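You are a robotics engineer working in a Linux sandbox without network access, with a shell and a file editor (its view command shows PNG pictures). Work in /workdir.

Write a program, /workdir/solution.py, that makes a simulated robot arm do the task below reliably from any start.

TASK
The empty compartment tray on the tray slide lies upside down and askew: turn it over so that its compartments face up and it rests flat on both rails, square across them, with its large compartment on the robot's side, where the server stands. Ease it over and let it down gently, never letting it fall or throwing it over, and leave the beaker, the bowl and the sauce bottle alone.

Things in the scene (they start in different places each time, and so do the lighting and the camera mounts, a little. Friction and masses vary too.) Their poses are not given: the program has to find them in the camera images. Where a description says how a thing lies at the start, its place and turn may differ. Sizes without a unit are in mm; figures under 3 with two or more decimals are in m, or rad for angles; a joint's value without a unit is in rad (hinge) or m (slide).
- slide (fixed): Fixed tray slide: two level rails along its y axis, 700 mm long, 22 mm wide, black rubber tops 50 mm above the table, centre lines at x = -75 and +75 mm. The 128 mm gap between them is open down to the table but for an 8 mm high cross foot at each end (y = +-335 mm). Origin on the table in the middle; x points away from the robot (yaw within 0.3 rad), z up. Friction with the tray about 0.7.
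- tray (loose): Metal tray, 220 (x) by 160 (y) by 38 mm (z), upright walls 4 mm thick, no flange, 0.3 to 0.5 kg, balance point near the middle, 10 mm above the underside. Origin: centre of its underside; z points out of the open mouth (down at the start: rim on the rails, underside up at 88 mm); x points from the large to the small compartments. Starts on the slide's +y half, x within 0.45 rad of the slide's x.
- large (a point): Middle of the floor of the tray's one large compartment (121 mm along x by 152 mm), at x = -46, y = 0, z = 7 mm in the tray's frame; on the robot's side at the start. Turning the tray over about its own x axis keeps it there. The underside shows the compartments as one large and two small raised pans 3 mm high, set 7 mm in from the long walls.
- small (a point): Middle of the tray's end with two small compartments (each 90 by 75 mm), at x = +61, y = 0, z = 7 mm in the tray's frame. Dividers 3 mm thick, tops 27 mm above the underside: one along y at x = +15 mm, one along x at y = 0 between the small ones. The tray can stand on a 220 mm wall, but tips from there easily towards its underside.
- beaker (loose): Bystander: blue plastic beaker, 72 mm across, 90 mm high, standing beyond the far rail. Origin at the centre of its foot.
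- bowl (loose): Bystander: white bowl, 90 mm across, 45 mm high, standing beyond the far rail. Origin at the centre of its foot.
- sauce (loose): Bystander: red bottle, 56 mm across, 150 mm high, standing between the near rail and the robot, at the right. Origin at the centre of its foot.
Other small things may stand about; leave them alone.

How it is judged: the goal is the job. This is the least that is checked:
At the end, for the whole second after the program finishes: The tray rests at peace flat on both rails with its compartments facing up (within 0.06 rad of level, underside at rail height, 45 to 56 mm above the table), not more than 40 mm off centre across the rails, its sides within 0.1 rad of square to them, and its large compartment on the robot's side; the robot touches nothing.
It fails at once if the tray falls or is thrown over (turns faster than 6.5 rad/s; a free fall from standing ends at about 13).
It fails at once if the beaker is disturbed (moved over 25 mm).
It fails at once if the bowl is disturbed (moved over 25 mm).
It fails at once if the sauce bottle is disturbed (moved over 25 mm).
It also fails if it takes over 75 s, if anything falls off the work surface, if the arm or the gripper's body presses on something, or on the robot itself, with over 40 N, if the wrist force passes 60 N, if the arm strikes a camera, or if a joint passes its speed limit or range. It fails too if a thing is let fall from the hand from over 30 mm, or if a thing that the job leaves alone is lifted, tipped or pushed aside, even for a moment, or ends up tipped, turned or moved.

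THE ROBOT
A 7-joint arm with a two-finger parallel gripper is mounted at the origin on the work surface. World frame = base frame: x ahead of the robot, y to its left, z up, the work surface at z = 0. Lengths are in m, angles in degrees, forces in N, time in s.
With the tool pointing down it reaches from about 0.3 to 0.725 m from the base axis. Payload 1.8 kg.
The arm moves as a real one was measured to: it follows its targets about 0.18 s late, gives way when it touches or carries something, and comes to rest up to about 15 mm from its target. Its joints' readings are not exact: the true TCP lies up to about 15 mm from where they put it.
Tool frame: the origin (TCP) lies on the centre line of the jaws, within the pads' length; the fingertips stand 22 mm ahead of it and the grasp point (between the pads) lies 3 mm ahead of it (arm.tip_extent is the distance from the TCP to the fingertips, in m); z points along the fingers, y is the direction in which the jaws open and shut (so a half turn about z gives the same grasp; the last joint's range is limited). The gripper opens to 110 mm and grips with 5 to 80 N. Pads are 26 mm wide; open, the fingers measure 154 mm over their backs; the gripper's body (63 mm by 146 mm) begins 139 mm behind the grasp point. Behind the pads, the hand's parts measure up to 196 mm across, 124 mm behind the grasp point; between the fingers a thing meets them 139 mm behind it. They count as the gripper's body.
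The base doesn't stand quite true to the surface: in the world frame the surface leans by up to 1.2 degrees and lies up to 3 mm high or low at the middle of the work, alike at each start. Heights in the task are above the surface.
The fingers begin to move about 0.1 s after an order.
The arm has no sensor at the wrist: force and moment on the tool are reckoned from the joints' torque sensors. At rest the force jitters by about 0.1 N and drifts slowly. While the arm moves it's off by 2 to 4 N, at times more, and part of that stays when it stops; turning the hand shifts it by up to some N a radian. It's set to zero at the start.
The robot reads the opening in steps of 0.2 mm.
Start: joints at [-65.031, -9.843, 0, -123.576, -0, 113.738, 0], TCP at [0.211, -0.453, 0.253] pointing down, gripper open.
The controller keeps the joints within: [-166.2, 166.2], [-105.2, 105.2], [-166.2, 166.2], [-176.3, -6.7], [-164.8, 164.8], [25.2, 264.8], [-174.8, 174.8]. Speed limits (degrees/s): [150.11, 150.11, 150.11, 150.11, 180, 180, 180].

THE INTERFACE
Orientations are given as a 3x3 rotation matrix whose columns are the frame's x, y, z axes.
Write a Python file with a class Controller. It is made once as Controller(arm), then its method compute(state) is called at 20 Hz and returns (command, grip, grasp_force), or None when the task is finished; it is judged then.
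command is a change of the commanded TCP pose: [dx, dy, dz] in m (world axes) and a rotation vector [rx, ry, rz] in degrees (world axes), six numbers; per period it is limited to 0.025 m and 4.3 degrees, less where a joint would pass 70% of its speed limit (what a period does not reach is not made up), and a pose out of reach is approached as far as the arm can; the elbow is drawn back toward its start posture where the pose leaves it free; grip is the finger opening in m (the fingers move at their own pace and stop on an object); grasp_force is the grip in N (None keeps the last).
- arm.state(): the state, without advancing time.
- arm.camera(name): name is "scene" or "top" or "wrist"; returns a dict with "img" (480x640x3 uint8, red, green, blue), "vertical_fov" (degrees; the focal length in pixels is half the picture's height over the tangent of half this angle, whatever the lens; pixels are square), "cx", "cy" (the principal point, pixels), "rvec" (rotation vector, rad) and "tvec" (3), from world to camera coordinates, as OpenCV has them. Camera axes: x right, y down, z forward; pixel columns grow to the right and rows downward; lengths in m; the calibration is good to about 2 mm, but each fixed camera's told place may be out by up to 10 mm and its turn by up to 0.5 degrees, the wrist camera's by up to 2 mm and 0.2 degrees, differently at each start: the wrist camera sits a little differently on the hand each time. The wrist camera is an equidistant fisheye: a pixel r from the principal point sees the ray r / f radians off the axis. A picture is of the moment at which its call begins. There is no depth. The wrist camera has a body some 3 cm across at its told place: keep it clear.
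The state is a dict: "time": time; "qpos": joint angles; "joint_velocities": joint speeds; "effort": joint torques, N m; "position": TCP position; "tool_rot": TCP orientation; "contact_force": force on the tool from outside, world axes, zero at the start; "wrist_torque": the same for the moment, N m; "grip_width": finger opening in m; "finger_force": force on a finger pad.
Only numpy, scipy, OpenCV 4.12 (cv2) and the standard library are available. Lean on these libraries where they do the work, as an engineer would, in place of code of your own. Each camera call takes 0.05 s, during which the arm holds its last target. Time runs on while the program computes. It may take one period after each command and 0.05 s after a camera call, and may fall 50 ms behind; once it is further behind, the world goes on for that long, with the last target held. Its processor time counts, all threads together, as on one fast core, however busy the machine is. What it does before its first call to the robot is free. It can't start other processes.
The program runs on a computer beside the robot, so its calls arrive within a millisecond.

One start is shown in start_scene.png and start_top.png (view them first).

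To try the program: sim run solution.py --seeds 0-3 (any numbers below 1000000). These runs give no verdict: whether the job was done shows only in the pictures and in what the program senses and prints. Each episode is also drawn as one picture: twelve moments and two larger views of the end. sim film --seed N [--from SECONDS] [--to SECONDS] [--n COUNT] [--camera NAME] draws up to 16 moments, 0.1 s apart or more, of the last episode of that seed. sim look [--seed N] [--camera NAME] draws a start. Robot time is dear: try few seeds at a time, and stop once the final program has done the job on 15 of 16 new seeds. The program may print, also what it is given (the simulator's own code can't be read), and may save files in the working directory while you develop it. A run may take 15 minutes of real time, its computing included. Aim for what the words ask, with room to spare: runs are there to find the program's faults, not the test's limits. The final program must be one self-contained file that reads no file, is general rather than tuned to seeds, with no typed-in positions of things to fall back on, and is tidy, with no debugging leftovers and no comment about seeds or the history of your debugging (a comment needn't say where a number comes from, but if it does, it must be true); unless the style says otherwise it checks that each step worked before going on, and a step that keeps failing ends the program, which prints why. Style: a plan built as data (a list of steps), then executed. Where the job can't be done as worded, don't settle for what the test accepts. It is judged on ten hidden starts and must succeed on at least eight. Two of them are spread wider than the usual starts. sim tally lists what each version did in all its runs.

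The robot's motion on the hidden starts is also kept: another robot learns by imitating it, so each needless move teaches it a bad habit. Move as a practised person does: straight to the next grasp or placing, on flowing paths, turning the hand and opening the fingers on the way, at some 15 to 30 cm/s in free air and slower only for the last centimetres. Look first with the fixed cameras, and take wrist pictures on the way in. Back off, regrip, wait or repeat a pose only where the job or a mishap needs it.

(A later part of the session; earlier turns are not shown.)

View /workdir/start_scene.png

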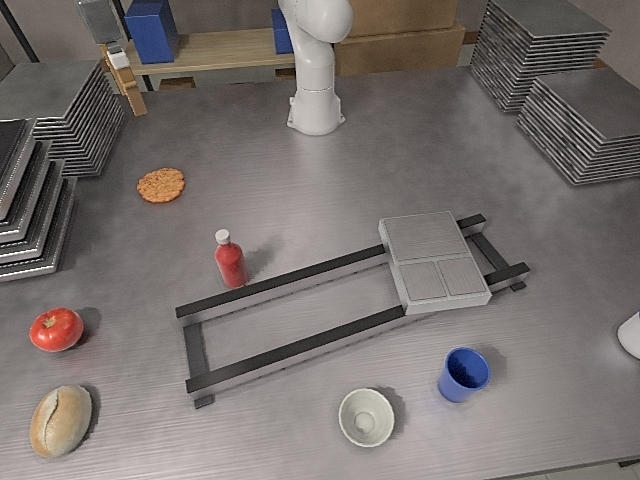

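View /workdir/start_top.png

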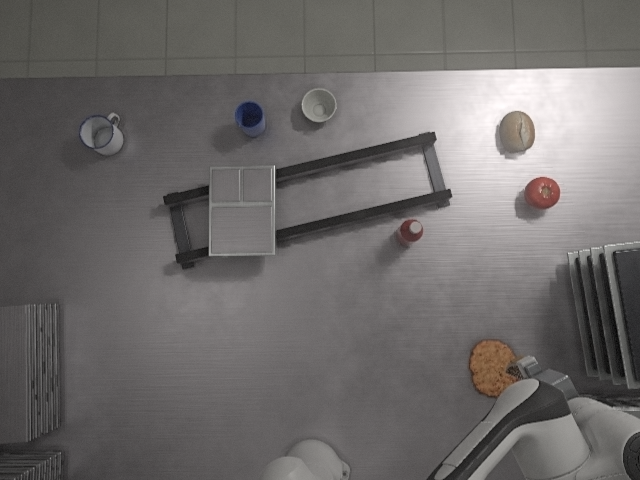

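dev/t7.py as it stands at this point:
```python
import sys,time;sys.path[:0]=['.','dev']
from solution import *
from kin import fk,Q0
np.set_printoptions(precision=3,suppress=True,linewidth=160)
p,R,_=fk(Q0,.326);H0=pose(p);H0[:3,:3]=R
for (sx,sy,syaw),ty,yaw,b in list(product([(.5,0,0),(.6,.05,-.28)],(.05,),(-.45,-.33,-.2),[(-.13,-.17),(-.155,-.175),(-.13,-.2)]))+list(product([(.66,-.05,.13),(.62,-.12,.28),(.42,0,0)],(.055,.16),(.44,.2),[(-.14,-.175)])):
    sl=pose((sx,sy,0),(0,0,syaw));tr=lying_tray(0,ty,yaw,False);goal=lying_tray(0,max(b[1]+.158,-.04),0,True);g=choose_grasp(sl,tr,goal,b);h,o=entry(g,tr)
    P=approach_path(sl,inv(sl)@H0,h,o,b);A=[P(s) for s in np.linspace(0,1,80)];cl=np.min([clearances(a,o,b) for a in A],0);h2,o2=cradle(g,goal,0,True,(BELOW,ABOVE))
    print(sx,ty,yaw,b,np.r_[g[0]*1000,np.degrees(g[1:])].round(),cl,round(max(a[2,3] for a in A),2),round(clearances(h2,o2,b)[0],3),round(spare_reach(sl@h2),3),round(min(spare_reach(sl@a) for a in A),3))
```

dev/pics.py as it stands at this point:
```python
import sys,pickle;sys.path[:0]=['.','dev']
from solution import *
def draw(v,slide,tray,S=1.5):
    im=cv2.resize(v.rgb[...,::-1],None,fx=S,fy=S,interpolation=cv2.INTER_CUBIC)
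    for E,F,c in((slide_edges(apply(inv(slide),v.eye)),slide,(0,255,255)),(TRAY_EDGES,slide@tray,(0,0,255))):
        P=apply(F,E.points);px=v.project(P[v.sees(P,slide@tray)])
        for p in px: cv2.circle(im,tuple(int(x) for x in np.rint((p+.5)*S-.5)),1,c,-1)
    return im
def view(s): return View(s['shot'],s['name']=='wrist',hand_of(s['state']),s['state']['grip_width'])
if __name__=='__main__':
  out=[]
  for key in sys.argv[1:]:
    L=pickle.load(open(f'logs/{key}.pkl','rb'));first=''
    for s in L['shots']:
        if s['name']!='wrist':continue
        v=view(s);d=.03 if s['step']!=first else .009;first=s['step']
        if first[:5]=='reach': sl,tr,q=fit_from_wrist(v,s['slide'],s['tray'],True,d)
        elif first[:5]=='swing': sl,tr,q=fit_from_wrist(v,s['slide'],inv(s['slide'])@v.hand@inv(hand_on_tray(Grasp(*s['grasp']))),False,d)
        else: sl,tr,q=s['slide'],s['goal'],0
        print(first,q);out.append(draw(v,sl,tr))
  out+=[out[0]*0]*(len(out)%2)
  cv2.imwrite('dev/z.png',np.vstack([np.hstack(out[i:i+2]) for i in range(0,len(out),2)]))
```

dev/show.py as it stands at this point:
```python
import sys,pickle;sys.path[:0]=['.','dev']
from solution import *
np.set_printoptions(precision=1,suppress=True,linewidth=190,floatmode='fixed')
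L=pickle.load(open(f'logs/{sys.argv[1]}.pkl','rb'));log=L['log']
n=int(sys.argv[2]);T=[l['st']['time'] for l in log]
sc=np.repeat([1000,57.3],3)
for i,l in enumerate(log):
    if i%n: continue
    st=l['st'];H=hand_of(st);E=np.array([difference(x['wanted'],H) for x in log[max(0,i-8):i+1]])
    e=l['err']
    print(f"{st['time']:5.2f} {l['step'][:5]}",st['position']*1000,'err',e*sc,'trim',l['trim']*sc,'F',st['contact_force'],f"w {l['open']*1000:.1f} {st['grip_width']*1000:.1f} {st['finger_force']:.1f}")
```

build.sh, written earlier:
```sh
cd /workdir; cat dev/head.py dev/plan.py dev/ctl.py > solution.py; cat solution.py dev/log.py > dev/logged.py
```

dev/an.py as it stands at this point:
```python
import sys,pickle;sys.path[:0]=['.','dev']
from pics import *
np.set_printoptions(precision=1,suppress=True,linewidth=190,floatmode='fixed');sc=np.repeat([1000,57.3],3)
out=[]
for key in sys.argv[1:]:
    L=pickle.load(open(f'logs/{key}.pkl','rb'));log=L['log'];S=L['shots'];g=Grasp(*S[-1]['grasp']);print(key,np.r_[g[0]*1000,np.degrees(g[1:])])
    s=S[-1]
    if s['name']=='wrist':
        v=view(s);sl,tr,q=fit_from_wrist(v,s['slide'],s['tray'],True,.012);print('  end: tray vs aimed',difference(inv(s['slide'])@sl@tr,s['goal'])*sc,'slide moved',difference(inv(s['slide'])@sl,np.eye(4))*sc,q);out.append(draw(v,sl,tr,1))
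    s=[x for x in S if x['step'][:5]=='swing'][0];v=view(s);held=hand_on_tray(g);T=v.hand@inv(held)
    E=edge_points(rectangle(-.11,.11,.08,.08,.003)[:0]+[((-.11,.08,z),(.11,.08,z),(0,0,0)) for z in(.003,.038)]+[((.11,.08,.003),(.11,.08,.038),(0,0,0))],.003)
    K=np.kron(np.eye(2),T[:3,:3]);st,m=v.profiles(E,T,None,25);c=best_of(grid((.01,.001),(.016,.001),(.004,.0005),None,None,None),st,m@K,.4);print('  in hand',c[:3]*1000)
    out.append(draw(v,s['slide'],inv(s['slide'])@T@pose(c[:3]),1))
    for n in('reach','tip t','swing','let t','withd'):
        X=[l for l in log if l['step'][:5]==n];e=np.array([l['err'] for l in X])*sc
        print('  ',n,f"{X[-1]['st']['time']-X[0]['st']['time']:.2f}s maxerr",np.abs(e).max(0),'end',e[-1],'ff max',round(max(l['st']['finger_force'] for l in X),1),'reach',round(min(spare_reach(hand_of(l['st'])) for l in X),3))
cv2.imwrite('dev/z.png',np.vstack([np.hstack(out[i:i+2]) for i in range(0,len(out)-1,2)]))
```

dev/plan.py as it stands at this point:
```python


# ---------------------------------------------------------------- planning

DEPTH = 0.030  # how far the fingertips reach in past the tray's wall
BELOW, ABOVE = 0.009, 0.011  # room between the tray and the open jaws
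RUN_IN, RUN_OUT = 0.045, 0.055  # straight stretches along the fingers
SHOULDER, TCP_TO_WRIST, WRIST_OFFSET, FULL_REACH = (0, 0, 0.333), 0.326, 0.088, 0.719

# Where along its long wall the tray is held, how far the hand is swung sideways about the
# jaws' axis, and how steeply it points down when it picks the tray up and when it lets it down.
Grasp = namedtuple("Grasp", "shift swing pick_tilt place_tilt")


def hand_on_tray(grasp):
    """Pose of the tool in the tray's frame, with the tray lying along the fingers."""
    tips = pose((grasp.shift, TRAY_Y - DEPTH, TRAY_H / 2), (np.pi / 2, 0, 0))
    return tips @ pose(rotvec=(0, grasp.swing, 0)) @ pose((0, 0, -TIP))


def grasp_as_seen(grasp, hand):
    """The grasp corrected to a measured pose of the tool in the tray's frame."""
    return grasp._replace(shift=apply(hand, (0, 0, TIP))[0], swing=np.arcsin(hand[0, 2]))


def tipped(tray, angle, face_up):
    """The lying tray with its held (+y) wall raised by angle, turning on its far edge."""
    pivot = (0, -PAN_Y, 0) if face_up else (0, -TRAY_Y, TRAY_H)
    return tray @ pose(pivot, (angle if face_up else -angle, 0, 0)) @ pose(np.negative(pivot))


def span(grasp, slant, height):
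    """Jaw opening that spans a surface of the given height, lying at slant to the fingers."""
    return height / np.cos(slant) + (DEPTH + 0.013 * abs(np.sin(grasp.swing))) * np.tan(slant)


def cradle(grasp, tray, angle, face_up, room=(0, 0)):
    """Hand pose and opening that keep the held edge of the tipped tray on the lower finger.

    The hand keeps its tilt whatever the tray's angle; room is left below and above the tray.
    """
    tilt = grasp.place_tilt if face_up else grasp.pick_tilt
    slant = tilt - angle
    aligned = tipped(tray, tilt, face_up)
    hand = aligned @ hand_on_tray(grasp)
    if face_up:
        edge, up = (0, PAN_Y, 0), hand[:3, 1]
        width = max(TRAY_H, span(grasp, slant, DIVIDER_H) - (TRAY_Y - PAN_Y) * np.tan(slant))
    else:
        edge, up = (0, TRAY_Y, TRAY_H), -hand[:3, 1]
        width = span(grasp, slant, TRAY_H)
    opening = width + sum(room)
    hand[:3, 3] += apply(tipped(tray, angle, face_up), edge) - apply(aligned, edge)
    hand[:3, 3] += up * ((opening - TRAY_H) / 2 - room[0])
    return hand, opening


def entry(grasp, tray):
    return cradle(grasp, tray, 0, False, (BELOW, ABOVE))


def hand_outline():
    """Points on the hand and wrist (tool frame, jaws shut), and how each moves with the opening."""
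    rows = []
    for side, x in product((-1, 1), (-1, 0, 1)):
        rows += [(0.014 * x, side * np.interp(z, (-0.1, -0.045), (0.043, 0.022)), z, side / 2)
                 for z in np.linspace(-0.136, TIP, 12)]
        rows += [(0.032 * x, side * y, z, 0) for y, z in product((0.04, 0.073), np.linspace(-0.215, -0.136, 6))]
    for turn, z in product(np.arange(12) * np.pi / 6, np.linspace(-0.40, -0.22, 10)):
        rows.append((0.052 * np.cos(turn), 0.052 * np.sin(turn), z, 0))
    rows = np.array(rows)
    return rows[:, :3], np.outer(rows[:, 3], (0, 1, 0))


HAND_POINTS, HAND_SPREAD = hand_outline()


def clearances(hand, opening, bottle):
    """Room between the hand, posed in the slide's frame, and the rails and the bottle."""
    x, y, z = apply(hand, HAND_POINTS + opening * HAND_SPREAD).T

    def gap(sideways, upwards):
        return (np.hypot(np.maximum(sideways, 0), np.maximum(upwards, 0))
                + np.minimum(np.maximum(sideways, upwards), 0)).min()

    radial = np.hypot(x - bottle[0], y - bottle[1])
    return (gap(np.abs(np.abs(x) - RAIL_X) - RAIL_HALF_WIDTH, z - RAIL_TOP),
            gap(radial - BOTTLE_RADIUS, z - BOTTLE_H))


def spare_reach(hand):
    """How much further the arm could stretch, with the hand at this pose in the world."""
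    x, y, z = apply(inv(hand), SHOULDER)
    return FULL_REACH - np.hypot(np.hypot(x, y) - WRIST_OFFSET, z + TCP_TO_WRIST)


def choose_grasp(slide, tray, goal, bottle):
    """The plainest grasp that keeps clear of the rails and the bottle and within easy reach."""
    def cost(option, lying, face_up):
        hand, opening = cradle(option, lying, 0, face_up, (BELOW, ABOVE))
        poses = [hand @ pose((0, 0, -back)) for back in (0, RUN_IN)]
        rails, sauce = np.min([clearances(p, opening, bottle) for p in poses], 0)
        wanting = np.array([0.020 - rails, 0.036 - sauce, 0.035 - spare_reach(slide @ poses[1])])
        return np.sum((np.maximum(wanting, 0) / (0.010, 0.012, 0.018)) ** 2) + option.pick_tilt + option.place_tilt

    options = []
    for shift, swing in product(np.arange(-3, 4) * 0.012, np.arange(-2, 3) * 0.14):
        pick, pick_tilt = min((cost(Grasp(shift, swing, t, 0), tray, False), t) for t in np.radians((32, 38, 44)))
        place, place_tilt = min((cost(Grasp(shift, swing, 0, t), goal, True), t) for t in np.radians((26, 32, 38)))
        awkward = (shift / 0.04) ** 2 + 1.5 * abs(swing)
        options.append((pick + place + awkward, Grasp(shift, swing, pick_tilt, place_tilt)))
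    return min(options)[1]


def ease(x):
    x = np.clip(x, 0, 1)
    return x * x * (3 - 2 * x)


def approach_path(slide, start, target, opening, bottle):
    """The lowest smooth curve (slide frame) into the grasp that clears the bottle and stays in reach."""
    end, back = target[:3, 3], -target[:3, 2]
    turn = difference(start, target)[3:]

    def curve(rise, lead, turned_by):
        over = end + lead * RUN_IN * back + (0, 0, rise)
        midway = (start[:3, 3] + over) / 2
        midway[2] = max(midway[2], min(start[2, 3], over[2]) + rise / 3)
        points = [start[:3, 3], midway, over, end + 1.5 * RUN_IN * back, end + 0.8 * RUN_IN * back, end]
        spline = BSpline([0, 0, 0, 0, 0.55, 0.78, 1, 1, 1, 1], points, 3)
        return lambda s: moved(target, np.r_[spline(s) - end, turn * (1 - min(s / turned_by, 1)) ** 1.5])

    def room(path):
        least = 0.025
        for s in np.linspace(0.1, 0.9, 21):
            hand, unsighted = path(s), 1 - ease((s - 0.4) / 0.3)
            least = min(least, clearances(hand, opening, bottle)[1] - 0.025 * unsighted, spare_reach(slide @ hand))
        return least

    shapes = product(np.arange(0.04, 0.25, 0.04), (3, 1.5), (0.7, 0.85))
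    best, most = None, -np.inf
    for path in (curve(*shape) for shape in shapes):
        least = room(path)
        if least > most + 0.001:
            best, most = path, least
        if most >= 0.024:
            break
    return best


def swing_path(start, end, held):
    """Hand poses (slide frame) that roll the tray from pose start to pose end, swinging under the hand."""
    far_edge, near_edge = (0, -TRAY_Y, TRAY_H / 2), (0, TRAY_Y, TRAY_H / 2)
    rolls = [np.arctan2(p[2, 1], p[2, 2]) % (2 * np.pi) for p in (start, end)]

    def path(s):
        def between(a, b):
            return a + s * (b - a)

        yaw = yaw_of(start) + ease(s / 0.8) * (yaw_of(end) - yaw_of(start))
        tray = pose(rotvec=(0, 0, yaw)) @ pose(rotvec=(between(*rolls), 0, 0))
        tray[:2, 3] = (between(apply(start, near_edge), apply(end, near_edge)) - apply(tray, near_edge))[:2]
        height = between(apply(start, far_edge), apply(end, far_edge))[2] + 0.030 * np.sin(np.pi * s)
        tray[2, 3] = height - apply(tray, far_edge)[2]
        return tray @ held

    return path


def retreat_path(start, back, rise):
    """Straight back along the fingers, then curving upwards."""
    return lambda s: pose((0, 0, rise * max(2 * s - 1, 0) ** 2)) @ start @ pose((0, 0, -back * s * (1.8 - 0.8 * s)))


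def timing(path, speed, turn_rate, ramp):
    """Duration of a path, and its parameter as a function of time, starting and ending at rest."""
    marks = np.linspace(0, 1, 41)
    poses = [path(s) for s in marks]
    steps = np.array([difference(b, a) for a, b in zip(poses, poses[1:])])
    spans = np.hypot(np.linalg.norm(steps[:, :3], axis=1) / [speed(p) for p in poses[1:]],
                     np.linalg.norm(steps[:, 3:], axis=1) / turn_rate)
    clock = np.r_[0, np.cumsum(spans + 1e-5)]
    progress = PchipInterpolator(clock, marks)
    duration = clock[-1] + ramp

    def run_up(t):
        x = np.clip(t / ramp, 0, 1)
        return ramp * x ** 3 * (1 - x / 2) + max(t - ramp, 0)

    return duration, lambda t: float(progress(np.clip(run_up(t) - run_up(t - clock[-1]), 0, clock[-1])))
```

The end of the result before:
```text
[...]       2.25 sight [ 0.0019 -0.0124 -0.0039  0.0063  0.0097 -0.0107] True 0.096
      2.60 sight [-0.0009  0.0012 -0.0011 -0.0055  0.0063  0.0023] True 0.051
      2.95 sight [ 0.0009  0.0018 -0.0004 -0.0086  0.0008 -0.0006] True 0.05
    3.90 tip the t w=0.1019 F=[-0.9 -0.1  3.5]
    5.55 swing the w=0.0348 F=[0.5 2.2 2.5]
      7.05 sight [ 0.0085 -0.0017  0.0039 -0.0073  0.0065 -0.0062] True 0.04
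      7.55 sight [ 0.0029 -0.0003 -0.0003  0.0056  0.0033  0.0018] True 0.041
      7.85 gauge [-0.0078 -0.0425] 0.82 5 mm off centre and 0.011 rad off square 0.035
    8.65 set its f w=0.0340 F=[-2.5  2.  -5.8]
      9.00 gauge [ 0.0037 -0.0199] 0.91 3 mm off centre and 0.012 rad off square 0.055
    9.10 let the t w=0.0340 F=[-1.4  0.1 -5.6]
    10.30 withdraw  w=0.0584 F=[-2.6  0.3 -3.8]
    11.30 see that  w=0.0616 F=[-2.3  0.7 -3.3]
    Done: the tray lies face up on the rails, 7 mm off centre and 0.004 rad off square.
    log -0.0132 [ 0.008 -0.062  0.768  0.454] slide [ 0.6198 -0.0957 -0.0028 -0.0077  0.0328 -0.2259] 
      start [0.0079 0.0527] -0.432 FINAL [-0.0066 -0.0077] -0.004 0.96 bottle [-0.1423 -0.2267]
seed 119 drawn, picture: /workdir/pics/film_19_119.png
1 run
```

```bash
cd /workdir; sed -i 's/np.radians((26, 32, 38)))/np.radians((26, 32, 38, 44)))/' dev/plan.py; sh dev/build.sh; python3 dev/t7.py | sed -n 10,18p
cat > dev/g.py <<'E'
import sys,pickle;sys.path[:0]=['.','dev']
from pics import *
out=[]
for key in sys.argv[1:]:
  for s in pickle.load(open(f'logs/{key}.pkl','rb'))['shots']:
    if s['name']=='top' and s['step'][:3] in('swi','set'):
        v=view(s);h=inv(s['slide'])@v.hand;tr,q=fit_held_tray(v,s['top'],h@inv(hand_on_tray(Grasp(*s['grasp']))))
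        c=(v.project(apply(s['top']@tr,[0,0,0]))*4).astype(int);out.append(draw(v,s['top'],tr,4)[c[1]-260:c[1]+260,c[0]-260:c[0]+260])
cv2.imwrite('dev/z.png',np.hstack(out))
E
cat dev/logged.py - > dev/fault.py <<'E'
_L=Controller
class Controller(_L):
    first=True;skew=True
    def sight(s,*a):
        _L.sight(s,*a)
    def tip_up(s):
        if s.first:
            s.first=False;true=s.tray;st=s.wanted_on_slide()
            s.tray=true@pose((0,-.05,0))
            for _ in s.follow(lambda u:moved(st,u*difference(entry(s.grasp,s.tray)[0],st)),lambda h:.1): yield
            yield from _L.tip_up(s);return
        yield from _L.tip_up(s)
    def put_back(s):
        yield from _L.put_back(s);s.tray=s.tray@pose((0,.05,0))
    def gauge(s):
        if s.skew: s.skew=False;s.grasp=s.grasp._replace(swing=s.grasp.swing+.1);return
        _L.gauge(s)
E
sim run dev/fault.py --seeds 126; python3 dev/g.py -0.0132 $(basename -- $(ls -t logs/*|head -1) .pkl)
```

View /workdir/dev/z.png

```text
0.6 0.05 -0.45 (-0.13, -0.17) [36.  0. 44. 44.] [0.022 0.007] 0.28 0.014 0.025 0.239
0.6 0.05 -0.45 (-0.155, -0.175) [24.  0. 44. 44.] [0.015 0.021] 0.28 0.026 0.037 0.239
0.6 0.05 -0.45 (-0.13, -0.2) [24.  0. 44. 44.] [0.015 0.01 ] 0.28 0.026 0.052 0.239
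0.6 0.05 -0.33 (-0.13, -0.17) [24.  0. 44. 44.] [0.028 0.019] 0.28 0.026 0.034 0.239
0.6 0.05 -0.33 (-0.155, -0.175) [12.  0. 44. 44.] [0.018 0.033] 0.28 0.038 0.046 0.239
0.6 0.05 -0.33 (-0.13, -0.2) [24.  0. 44. 44.] [0.028 0.026] 0.28 0.026 0.052 0.239
0.6 0.05 -0.2 (-0.13, -0.17) [12.  0. 38. 44.] [0.03  0.036] 0.28 0.038 0.043 0.239
0.6 0.05 -0.2 (-0.155, -0.175) [ 0.  0. 38. 44.] [0.02  0.047] 0.28 0.05 0.055 0.239
0.6 0.05 -0.2 (-0.13, -0.2) [12.  0. 44. 44.] [0.035 0.039] 0.28 0.038 0.061 0.239
seed 126: ran (11.93 s, 0.18 s of it while the program computed)
  peaks (forces smoothed over 0.04 s; joint_speed as a share of its limit): {'wrist_N': 6.22, 'joint_speed': 0.38}
  printed:
    0.00 find the  w=0.1106 F=[0. 0. 0.]
    0.33 reach rou w=0.1106 F=[0.2 0.3 0.1]
      2.68 sight [ 0.0017 -0.0154 -0.0073 -0.0073 -0.0011 -0.0246] True 0.095
      3.18 sight [ 0.0005  0.0003  0.0023 -0.0172  0.0034  0.0052] True 0.049
      3.53 sight [-0.0009  0.0029 -0.0014  0.0057 -0.0026  0.0048] True 0.051
    4.93 tip the t w=0.1019 F=[1.5 0.3 1.2]
    7.53 swing the w=0.0333 F=[ 1.   0.4 -2. ]
      9.03 sight [ 0.0058  0.0006  0.0073  0.0009 -0.0061 -0.0002] True 0.052
      9.53 sight [0.0031 0.0009 0.0005 0.0094 0.0011 0.0077] True 0.025
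    Could not swing the tray over: the tray is not lying between the fingers.
    Giving up: the tray is not lying between the fingers.
    log -0.0421 [-0.012  0.1    0.768  0.454] slide [ 0.5641  0.0045  0.0014 -0.0039 -0.0021  0.2816] 
      start [-0.0108  0.0614] 0.392 FINAL [-0.0154  0.0684] 0.044 0.93 bottle [-0.152  -0.2325]
seed 126 drawn, picture: /workdir/pics/film_20_126.png
1 run
```

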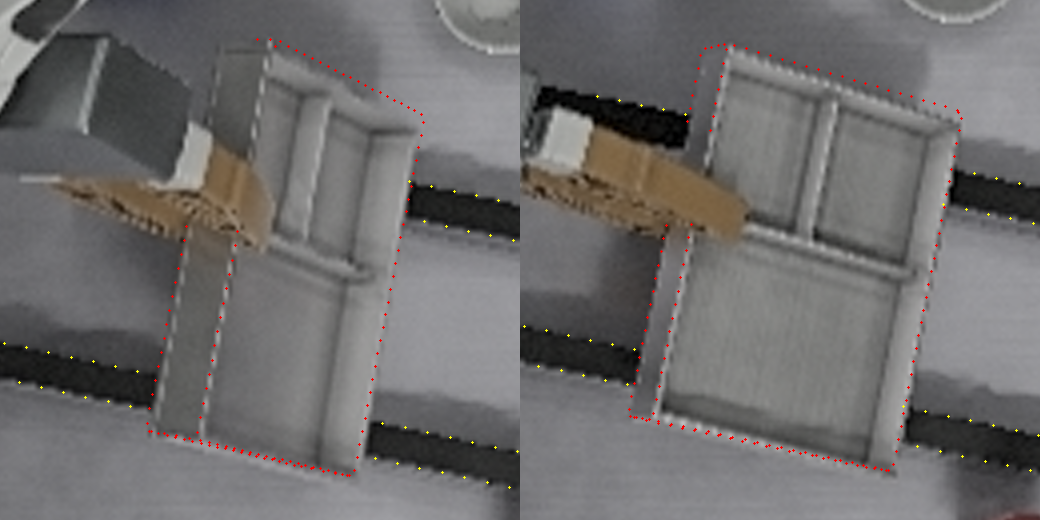

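View /workdir/pics/film_20_126.png

```bash
cd /workdir; python3 dev/show.py -0.0421 3 | sed -n '18,80p' | cut -c1-80,115-
```

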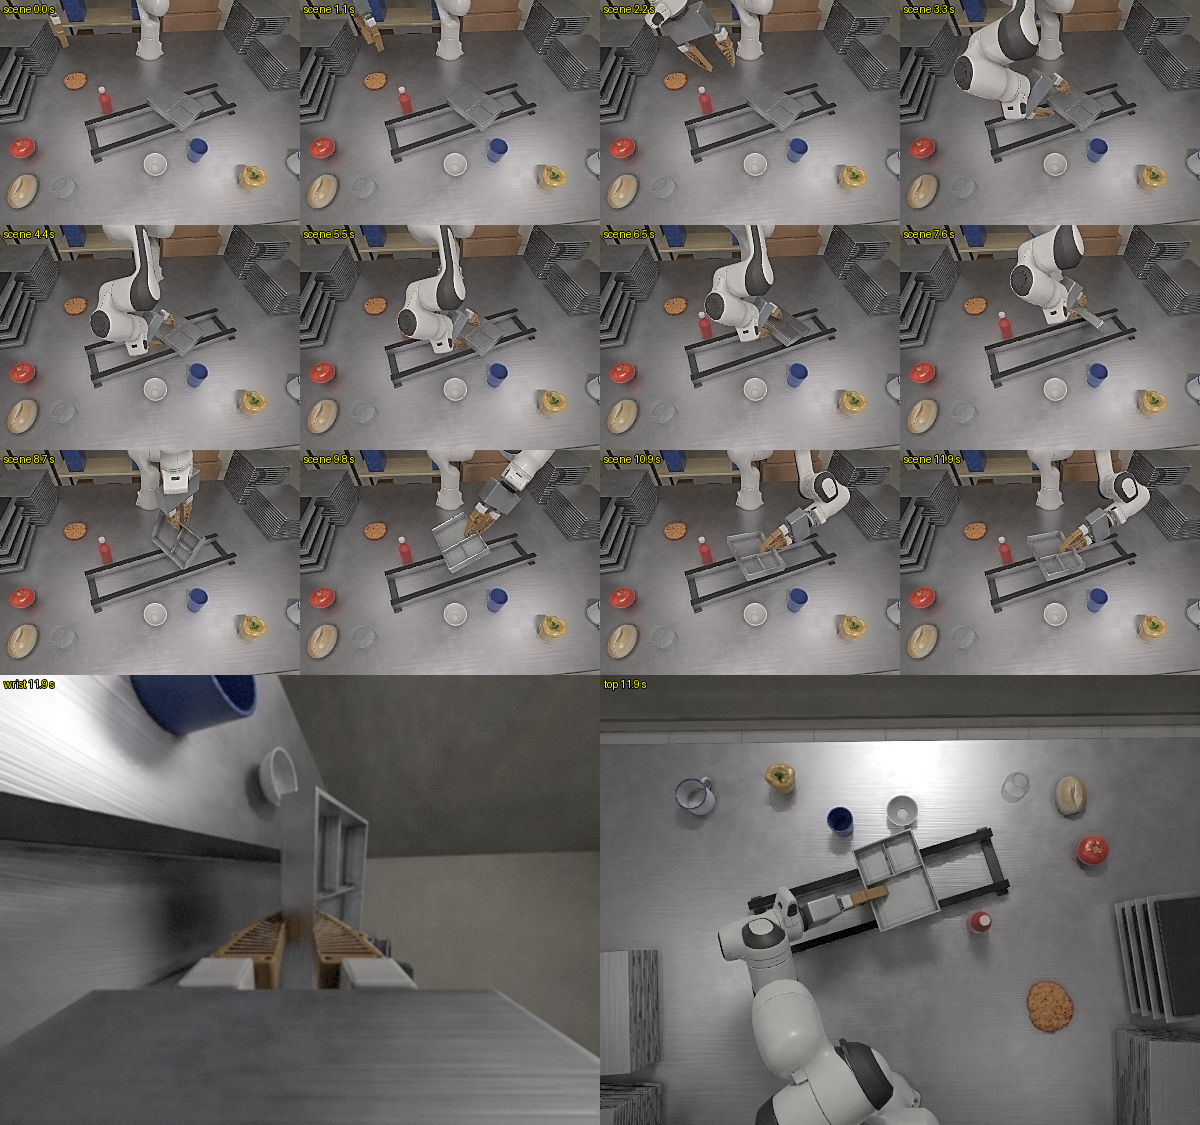

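```text
 2.88 reach [569.9 -59.4 232.7] err [ 0.8 -0.4  1.9 -0.2 -0.1  0.3] trim [ 7.1 -0.5  1.2] w 101.8 101.9 0.0
 3.03 reach [580.5 -41.9 213.7] err [-0.2 -1.8 -1.0 -1.0  0.1  0.2] trim [ 6.8 -0.4  3.1] w 101.8 101.9 0.0
 3.18 reach [585.0 -34.2 184.4] err [-0.8 -0.1 -0.6 -0.8 -0.1  0.6] trim [ 6.3 -0.4  0.6] w 101.8 101.9 0.0
 3.38 reach [583.5 -29.1 147.8] err [-1.9  1.2  2.0 -0.5 -0.4  0.8] trim [ 5.0 -0.7  0.5] w 101.8 101.9 0.0
 3.53 reach [579.3 -24.2 130.3] err [-2.4  0.9 -0.1 -0.4 -0.1  0.2] trim [ 3.6 -1.1 -0.2] w 101.8 101.9 0.0
 3.73 reach [574.6 -15.1 117.7] err [-4.5 -0.5 -6.9 -0.2 -0.2  0.1] trim [ 0.2 -0.9  0.7] w 101.8 101.9 0.0
 3.88 reach [573.7  -8.8 106.5] err [-8.7 -0.2 -6.1 -0.4  0.3 -0.0] trim [-5.5 -5 0.9] w 101.8 101.9 0.0
 4.03 reach [568.0  -2.2  90.2] err [-8.2  0.5  1.1 -0.6  0.2 -0.4] trim [-9.3 -1.4  0.8] w 101.8 101.9 0.0
 4.18 reach [559.1   3.6  78.3] err [-4.1  1.5  5.1 -0.3 -0.1 -0.7] trim [-10.6  0.5  0.9 -0.9] w 101.8 101.9 0.0
 4.33 reach [551.1   8.0  73.2] err [-0.9  3.2  3.0  0.4 -0.1 -0.9] trim [-10.9  1.1  0.4 -0.6] w 101.8 101.9 0.0
 4.48 reach [544.9  11.8  71.4] err [ 1.6  4.1 -1.0  0.8 -0.0 -0.9] trim [-9.8  1.2  1.1] w 101.8 101.9 0.0
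 4.63 reach [541.7  15.1  70.3] err [ 3.0  3.1 -2.5  0.6 -0.0 -0.5] trim [-8.1  0.3  1.6] w 101.8 101.9 0.0
 4.78 reach [541.0  16.1  68.5] err [ 3.6  2.3 -1.0  0.4 -0.1 -0.1] trim [-6.1  0 0.7] w 101.8 101.9 0.0
 4.93 tip t [541.3  16.7  68.0] err [ 3.5  1.4 -0.2  0.2 -0.0  0.0] trim [-4.2  3 1.2] w 101.8 101.9 0.0
 5.08 tip t [541.6  18.1  67.9] err [ 3.3 -0.1  0.1  0.1 -0.0  0.1] trim [-2.4  4 0.5] w 101.8 101.9 0.0
 5.23 tip t [541.9  19.9  67.7] err [ 2.3 -1.1  0.3  0.0 -0.0  0.1] trim [-1.3  1.2 -0.4] w 101.8 101.9 0.0
 5.38 tip t [542.1  24.9  67.4] err [-1.5 -1.5  0.5 -0.2  0.1  0.1] trim [-3.0  0.6  0.0] w 101.8 101.9 0.0
 5.53 tip t [537.2  34.7  66.4] err [-4.2 -1.6  1.4 -0.3  0.0 -0.0] trim [-5.5  1.5  1.2] w 101.8 101.9 0.0
 5.68 tip t [530.2  43.4  64.6] err [-6.5  1.5  3.1  0.2  0.3 -0.1] trim [-9.4  1.8  0.4] w 101.8 101.9 0.9
 5.83 tip t [521.0  50.8  65.5] err [-4.6  3.4  2.1  0.3  0.2 -0.1] trim [-11.2  2.8 -1.7 -0.8] w 101.8 101.9 1.2
 5.98 tip t [513.3  55.6  66.7] err [ 0.1  2.4  0.9  0.2 -0.1 -0.1] trim [-10.1  2.6 -0.2 -2.4] w 93.0 101.9 1.1
 6.13 tip t [511.1  56.5  67.4] err [ 2.2  1.8  0.5  0.2 -0.0  0.0] trim [-9.1  0.1 -2.7] w 78.2 95.4 1.2
 6.28 tip t [513.0  56.7  72.6] err [ 0.9  0.8 -0.7  0.1  0.3  0.4] trim [-9.2  2.7 -0.5] w 63.2 86.9 7.4
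 6.43 tip t [514.4  55.8  84.8] err [ 1.0 -0.0 -1.9  0.0  0.7  0.5] trim [-8.4  0.7  0.3] w 55.6 75.8 7.4
 6.58 tip t [513.4  56.0 101.0] err [ 2.4 -0.5 -2.0 -0.1  0.9  0.0] trim [-6.7  1.2  2.5] w 49.5 63.9 7.4
 6.73 tip t [510.9  59.8 117.3] err [ 2.9 -1.5 -1.5 -0.6  0.9 -0.5] trim [-5.2  1.7  0.7] w 44.5 53.7 7.4
 6.88 tip t [506.9  66.8 131.2] err [ 3.1 -3.3  0.3 -0.8  0.2 -0.8] trim [-3.3  0.1 -0.4] w 40.5 45.9 5.5
 7.03 tip t [505.3  73.5 142.7] err [-0.5 -3.3  2.9 -0.5 -0.1 -0.9] trim [-4.6  0.9 -2.3] w 38.4 41.2 2.1
 7.18 tip t [504.1  78.4 152.6] err [-4.5 -1.3  4.0 -0.1  0.0 -0.7] trim [-7.7  0.7 -2.7] w 38.0 38.7 1.8
 7.33 tip t [500.7  79.4 159.4] err [-4.2  1.8  2.7  0.2  0.1 -0.3] trim [-9.4  0.2 -1.6] w 32.0 38.0 1.6
 7.48 tip t [496.5  79.0 162.2] err [-0.7  3.0  0.7  0.2 -0.1 -0.1] trim [-8.9  0.6 -1.4] w 26.0 33.8 51.2
 7.63 swing [494.8  79.3 163.1] err [ 1.3  2.4 -0.8  0.2 -0.2  0.1] trim [-8.2  0.9 -2.4] w 0.0 33.3 61.0
 7.78 swing [494.9  79.5 163.2] err [ 1.5  1.9 -1.0  0.2 -0.3  0.1] trim [-7.7  1.0 -2.4] w 0.0 33.3 60.9
 7.93 swing [496.0  80.9 164.4] err [ 0.8 -0.2  0.1 -0.1 -0.3  0.1] trim [-7.4  0.1 -3.7] w 0.0 33.3 61.0
 8.08 swing [499.7  83.4 171.9] err [-1.7 -4.5  0.1 -0.8 -0.3  0.3] trim [-8.7  0.6 -4.9] w 0.0 32.3 60.4
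 8.23 swing [506.8  81.4 186.5] err [-6.5 -5.6 -1.3 -0.8 -0.0  0.5] trim [-13.4 -0.2  1.0 -4.0] w 0.0 29.1 61.0
 8.38 swing [509.9  74.5 204.7] err [-6.8 -2.8 -4.2 -0.1  0.1  0.1] trim [-16.4  1.0 -0.1 -2.1] w 0.0 24.9 64.8
 8.53 swing [508.2  70.1 220.8] err [-1.9 -2.8 -6.3 -0.1 -0.3 -0.0] trim [-16.2  0.1 -0.9 -2.6] w 0.0 24.9 64.9
 8.68 swing [506.1  65.3 228.6] err [ 3.2 -2.4 -3.1 -0.1 -0.7 -0.1] trim [-13.8 -0.1  1.5 -1.8] w 0.0 24.9 64.8
 8.83 swing [506.7  58.5 231.0] err [ 5.4  0.1  2.3  0.1 -0.9  0.0] trim [-10.9 -0.1  2.2 -2.9] w 0.0 24.9 64.7
 8.98 swing [509.3  53.1 232.5] err [ 5.7  0.9  5.0  0.1 -1.0  0.1] trim [-7.9 -2.1 -3.5] w 0.0 24.9 64.6
 9.18 swing [513.1  49.9 233.5] err [ 5.6 -1.8  4.6 -0.2 -0.9 -0.1] trim [-4.0 -0.7 -3.3] w 0.0 24.9 64.4
 9.33 swing [516.4  43.6 232.3] err [ 5.0  0.5  3.1  0.3 -0.5  0.3] trim [-1.6 -0.9 -2.9] w 0.0 24.9 64.3
 9.48 swing [520.4  35.8 231.4] err [ 5.7  3.7 -0.6  0.7  0.1  0.3] trim [ 2.0 -1.2 -3.7] w 0.0 24.9 64.3
 9.68 swing [528.4  35.4 219.7] err [ 3.8 -2.0  0.6 -0.8  0.5 -0.4] trim [ 4.2 -1.6 -4.0] w 0.0 24.9 64.2
 9.83 swing [529.5  27.9 204.4] err [ 6.0  1.4  4.9 -0.4  0.1 -0.2] trim [ 8.3 -1.5 -3.7] w 0.0 24.9 64.2
 9.98 swing [532.4  20.4 187.2] err [ 7.1  4.2  6.5  0.0 -0.3 -0.0] trim [12.3  2.4 -4.0] w 0.0 24.9 64.1
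10.13 swing [540.9  20.7 169.9] err [ 2.1 -0.6  5.7 -0.7 -0.1 -0.2] trim [11.9 -3.2 -4.2] w 0.0 24.9 64.1
10.28 swing [546.8  18.0 153.8] err [-1.4 -2.6  3.4 -0.9 -0.2  0.4] trim [11.0 -2.1 -4.2] w 0.0 24.9 64.1
10.43 swing [548.6  14.0 138.9] err [-1.8 -2.2  3.1 -1.0 -0.7  1.0] trim [10.4 -3.5 -5.5] w 0.0 24.9 64.1
10.58 swing [550.4  12.0 130.0] err [-2.9 -2.1  3.2 -1.1 -0.6  0.9] trim [ 8.5 -2.2 -5.2] w 0.0 24.9 64.0
```

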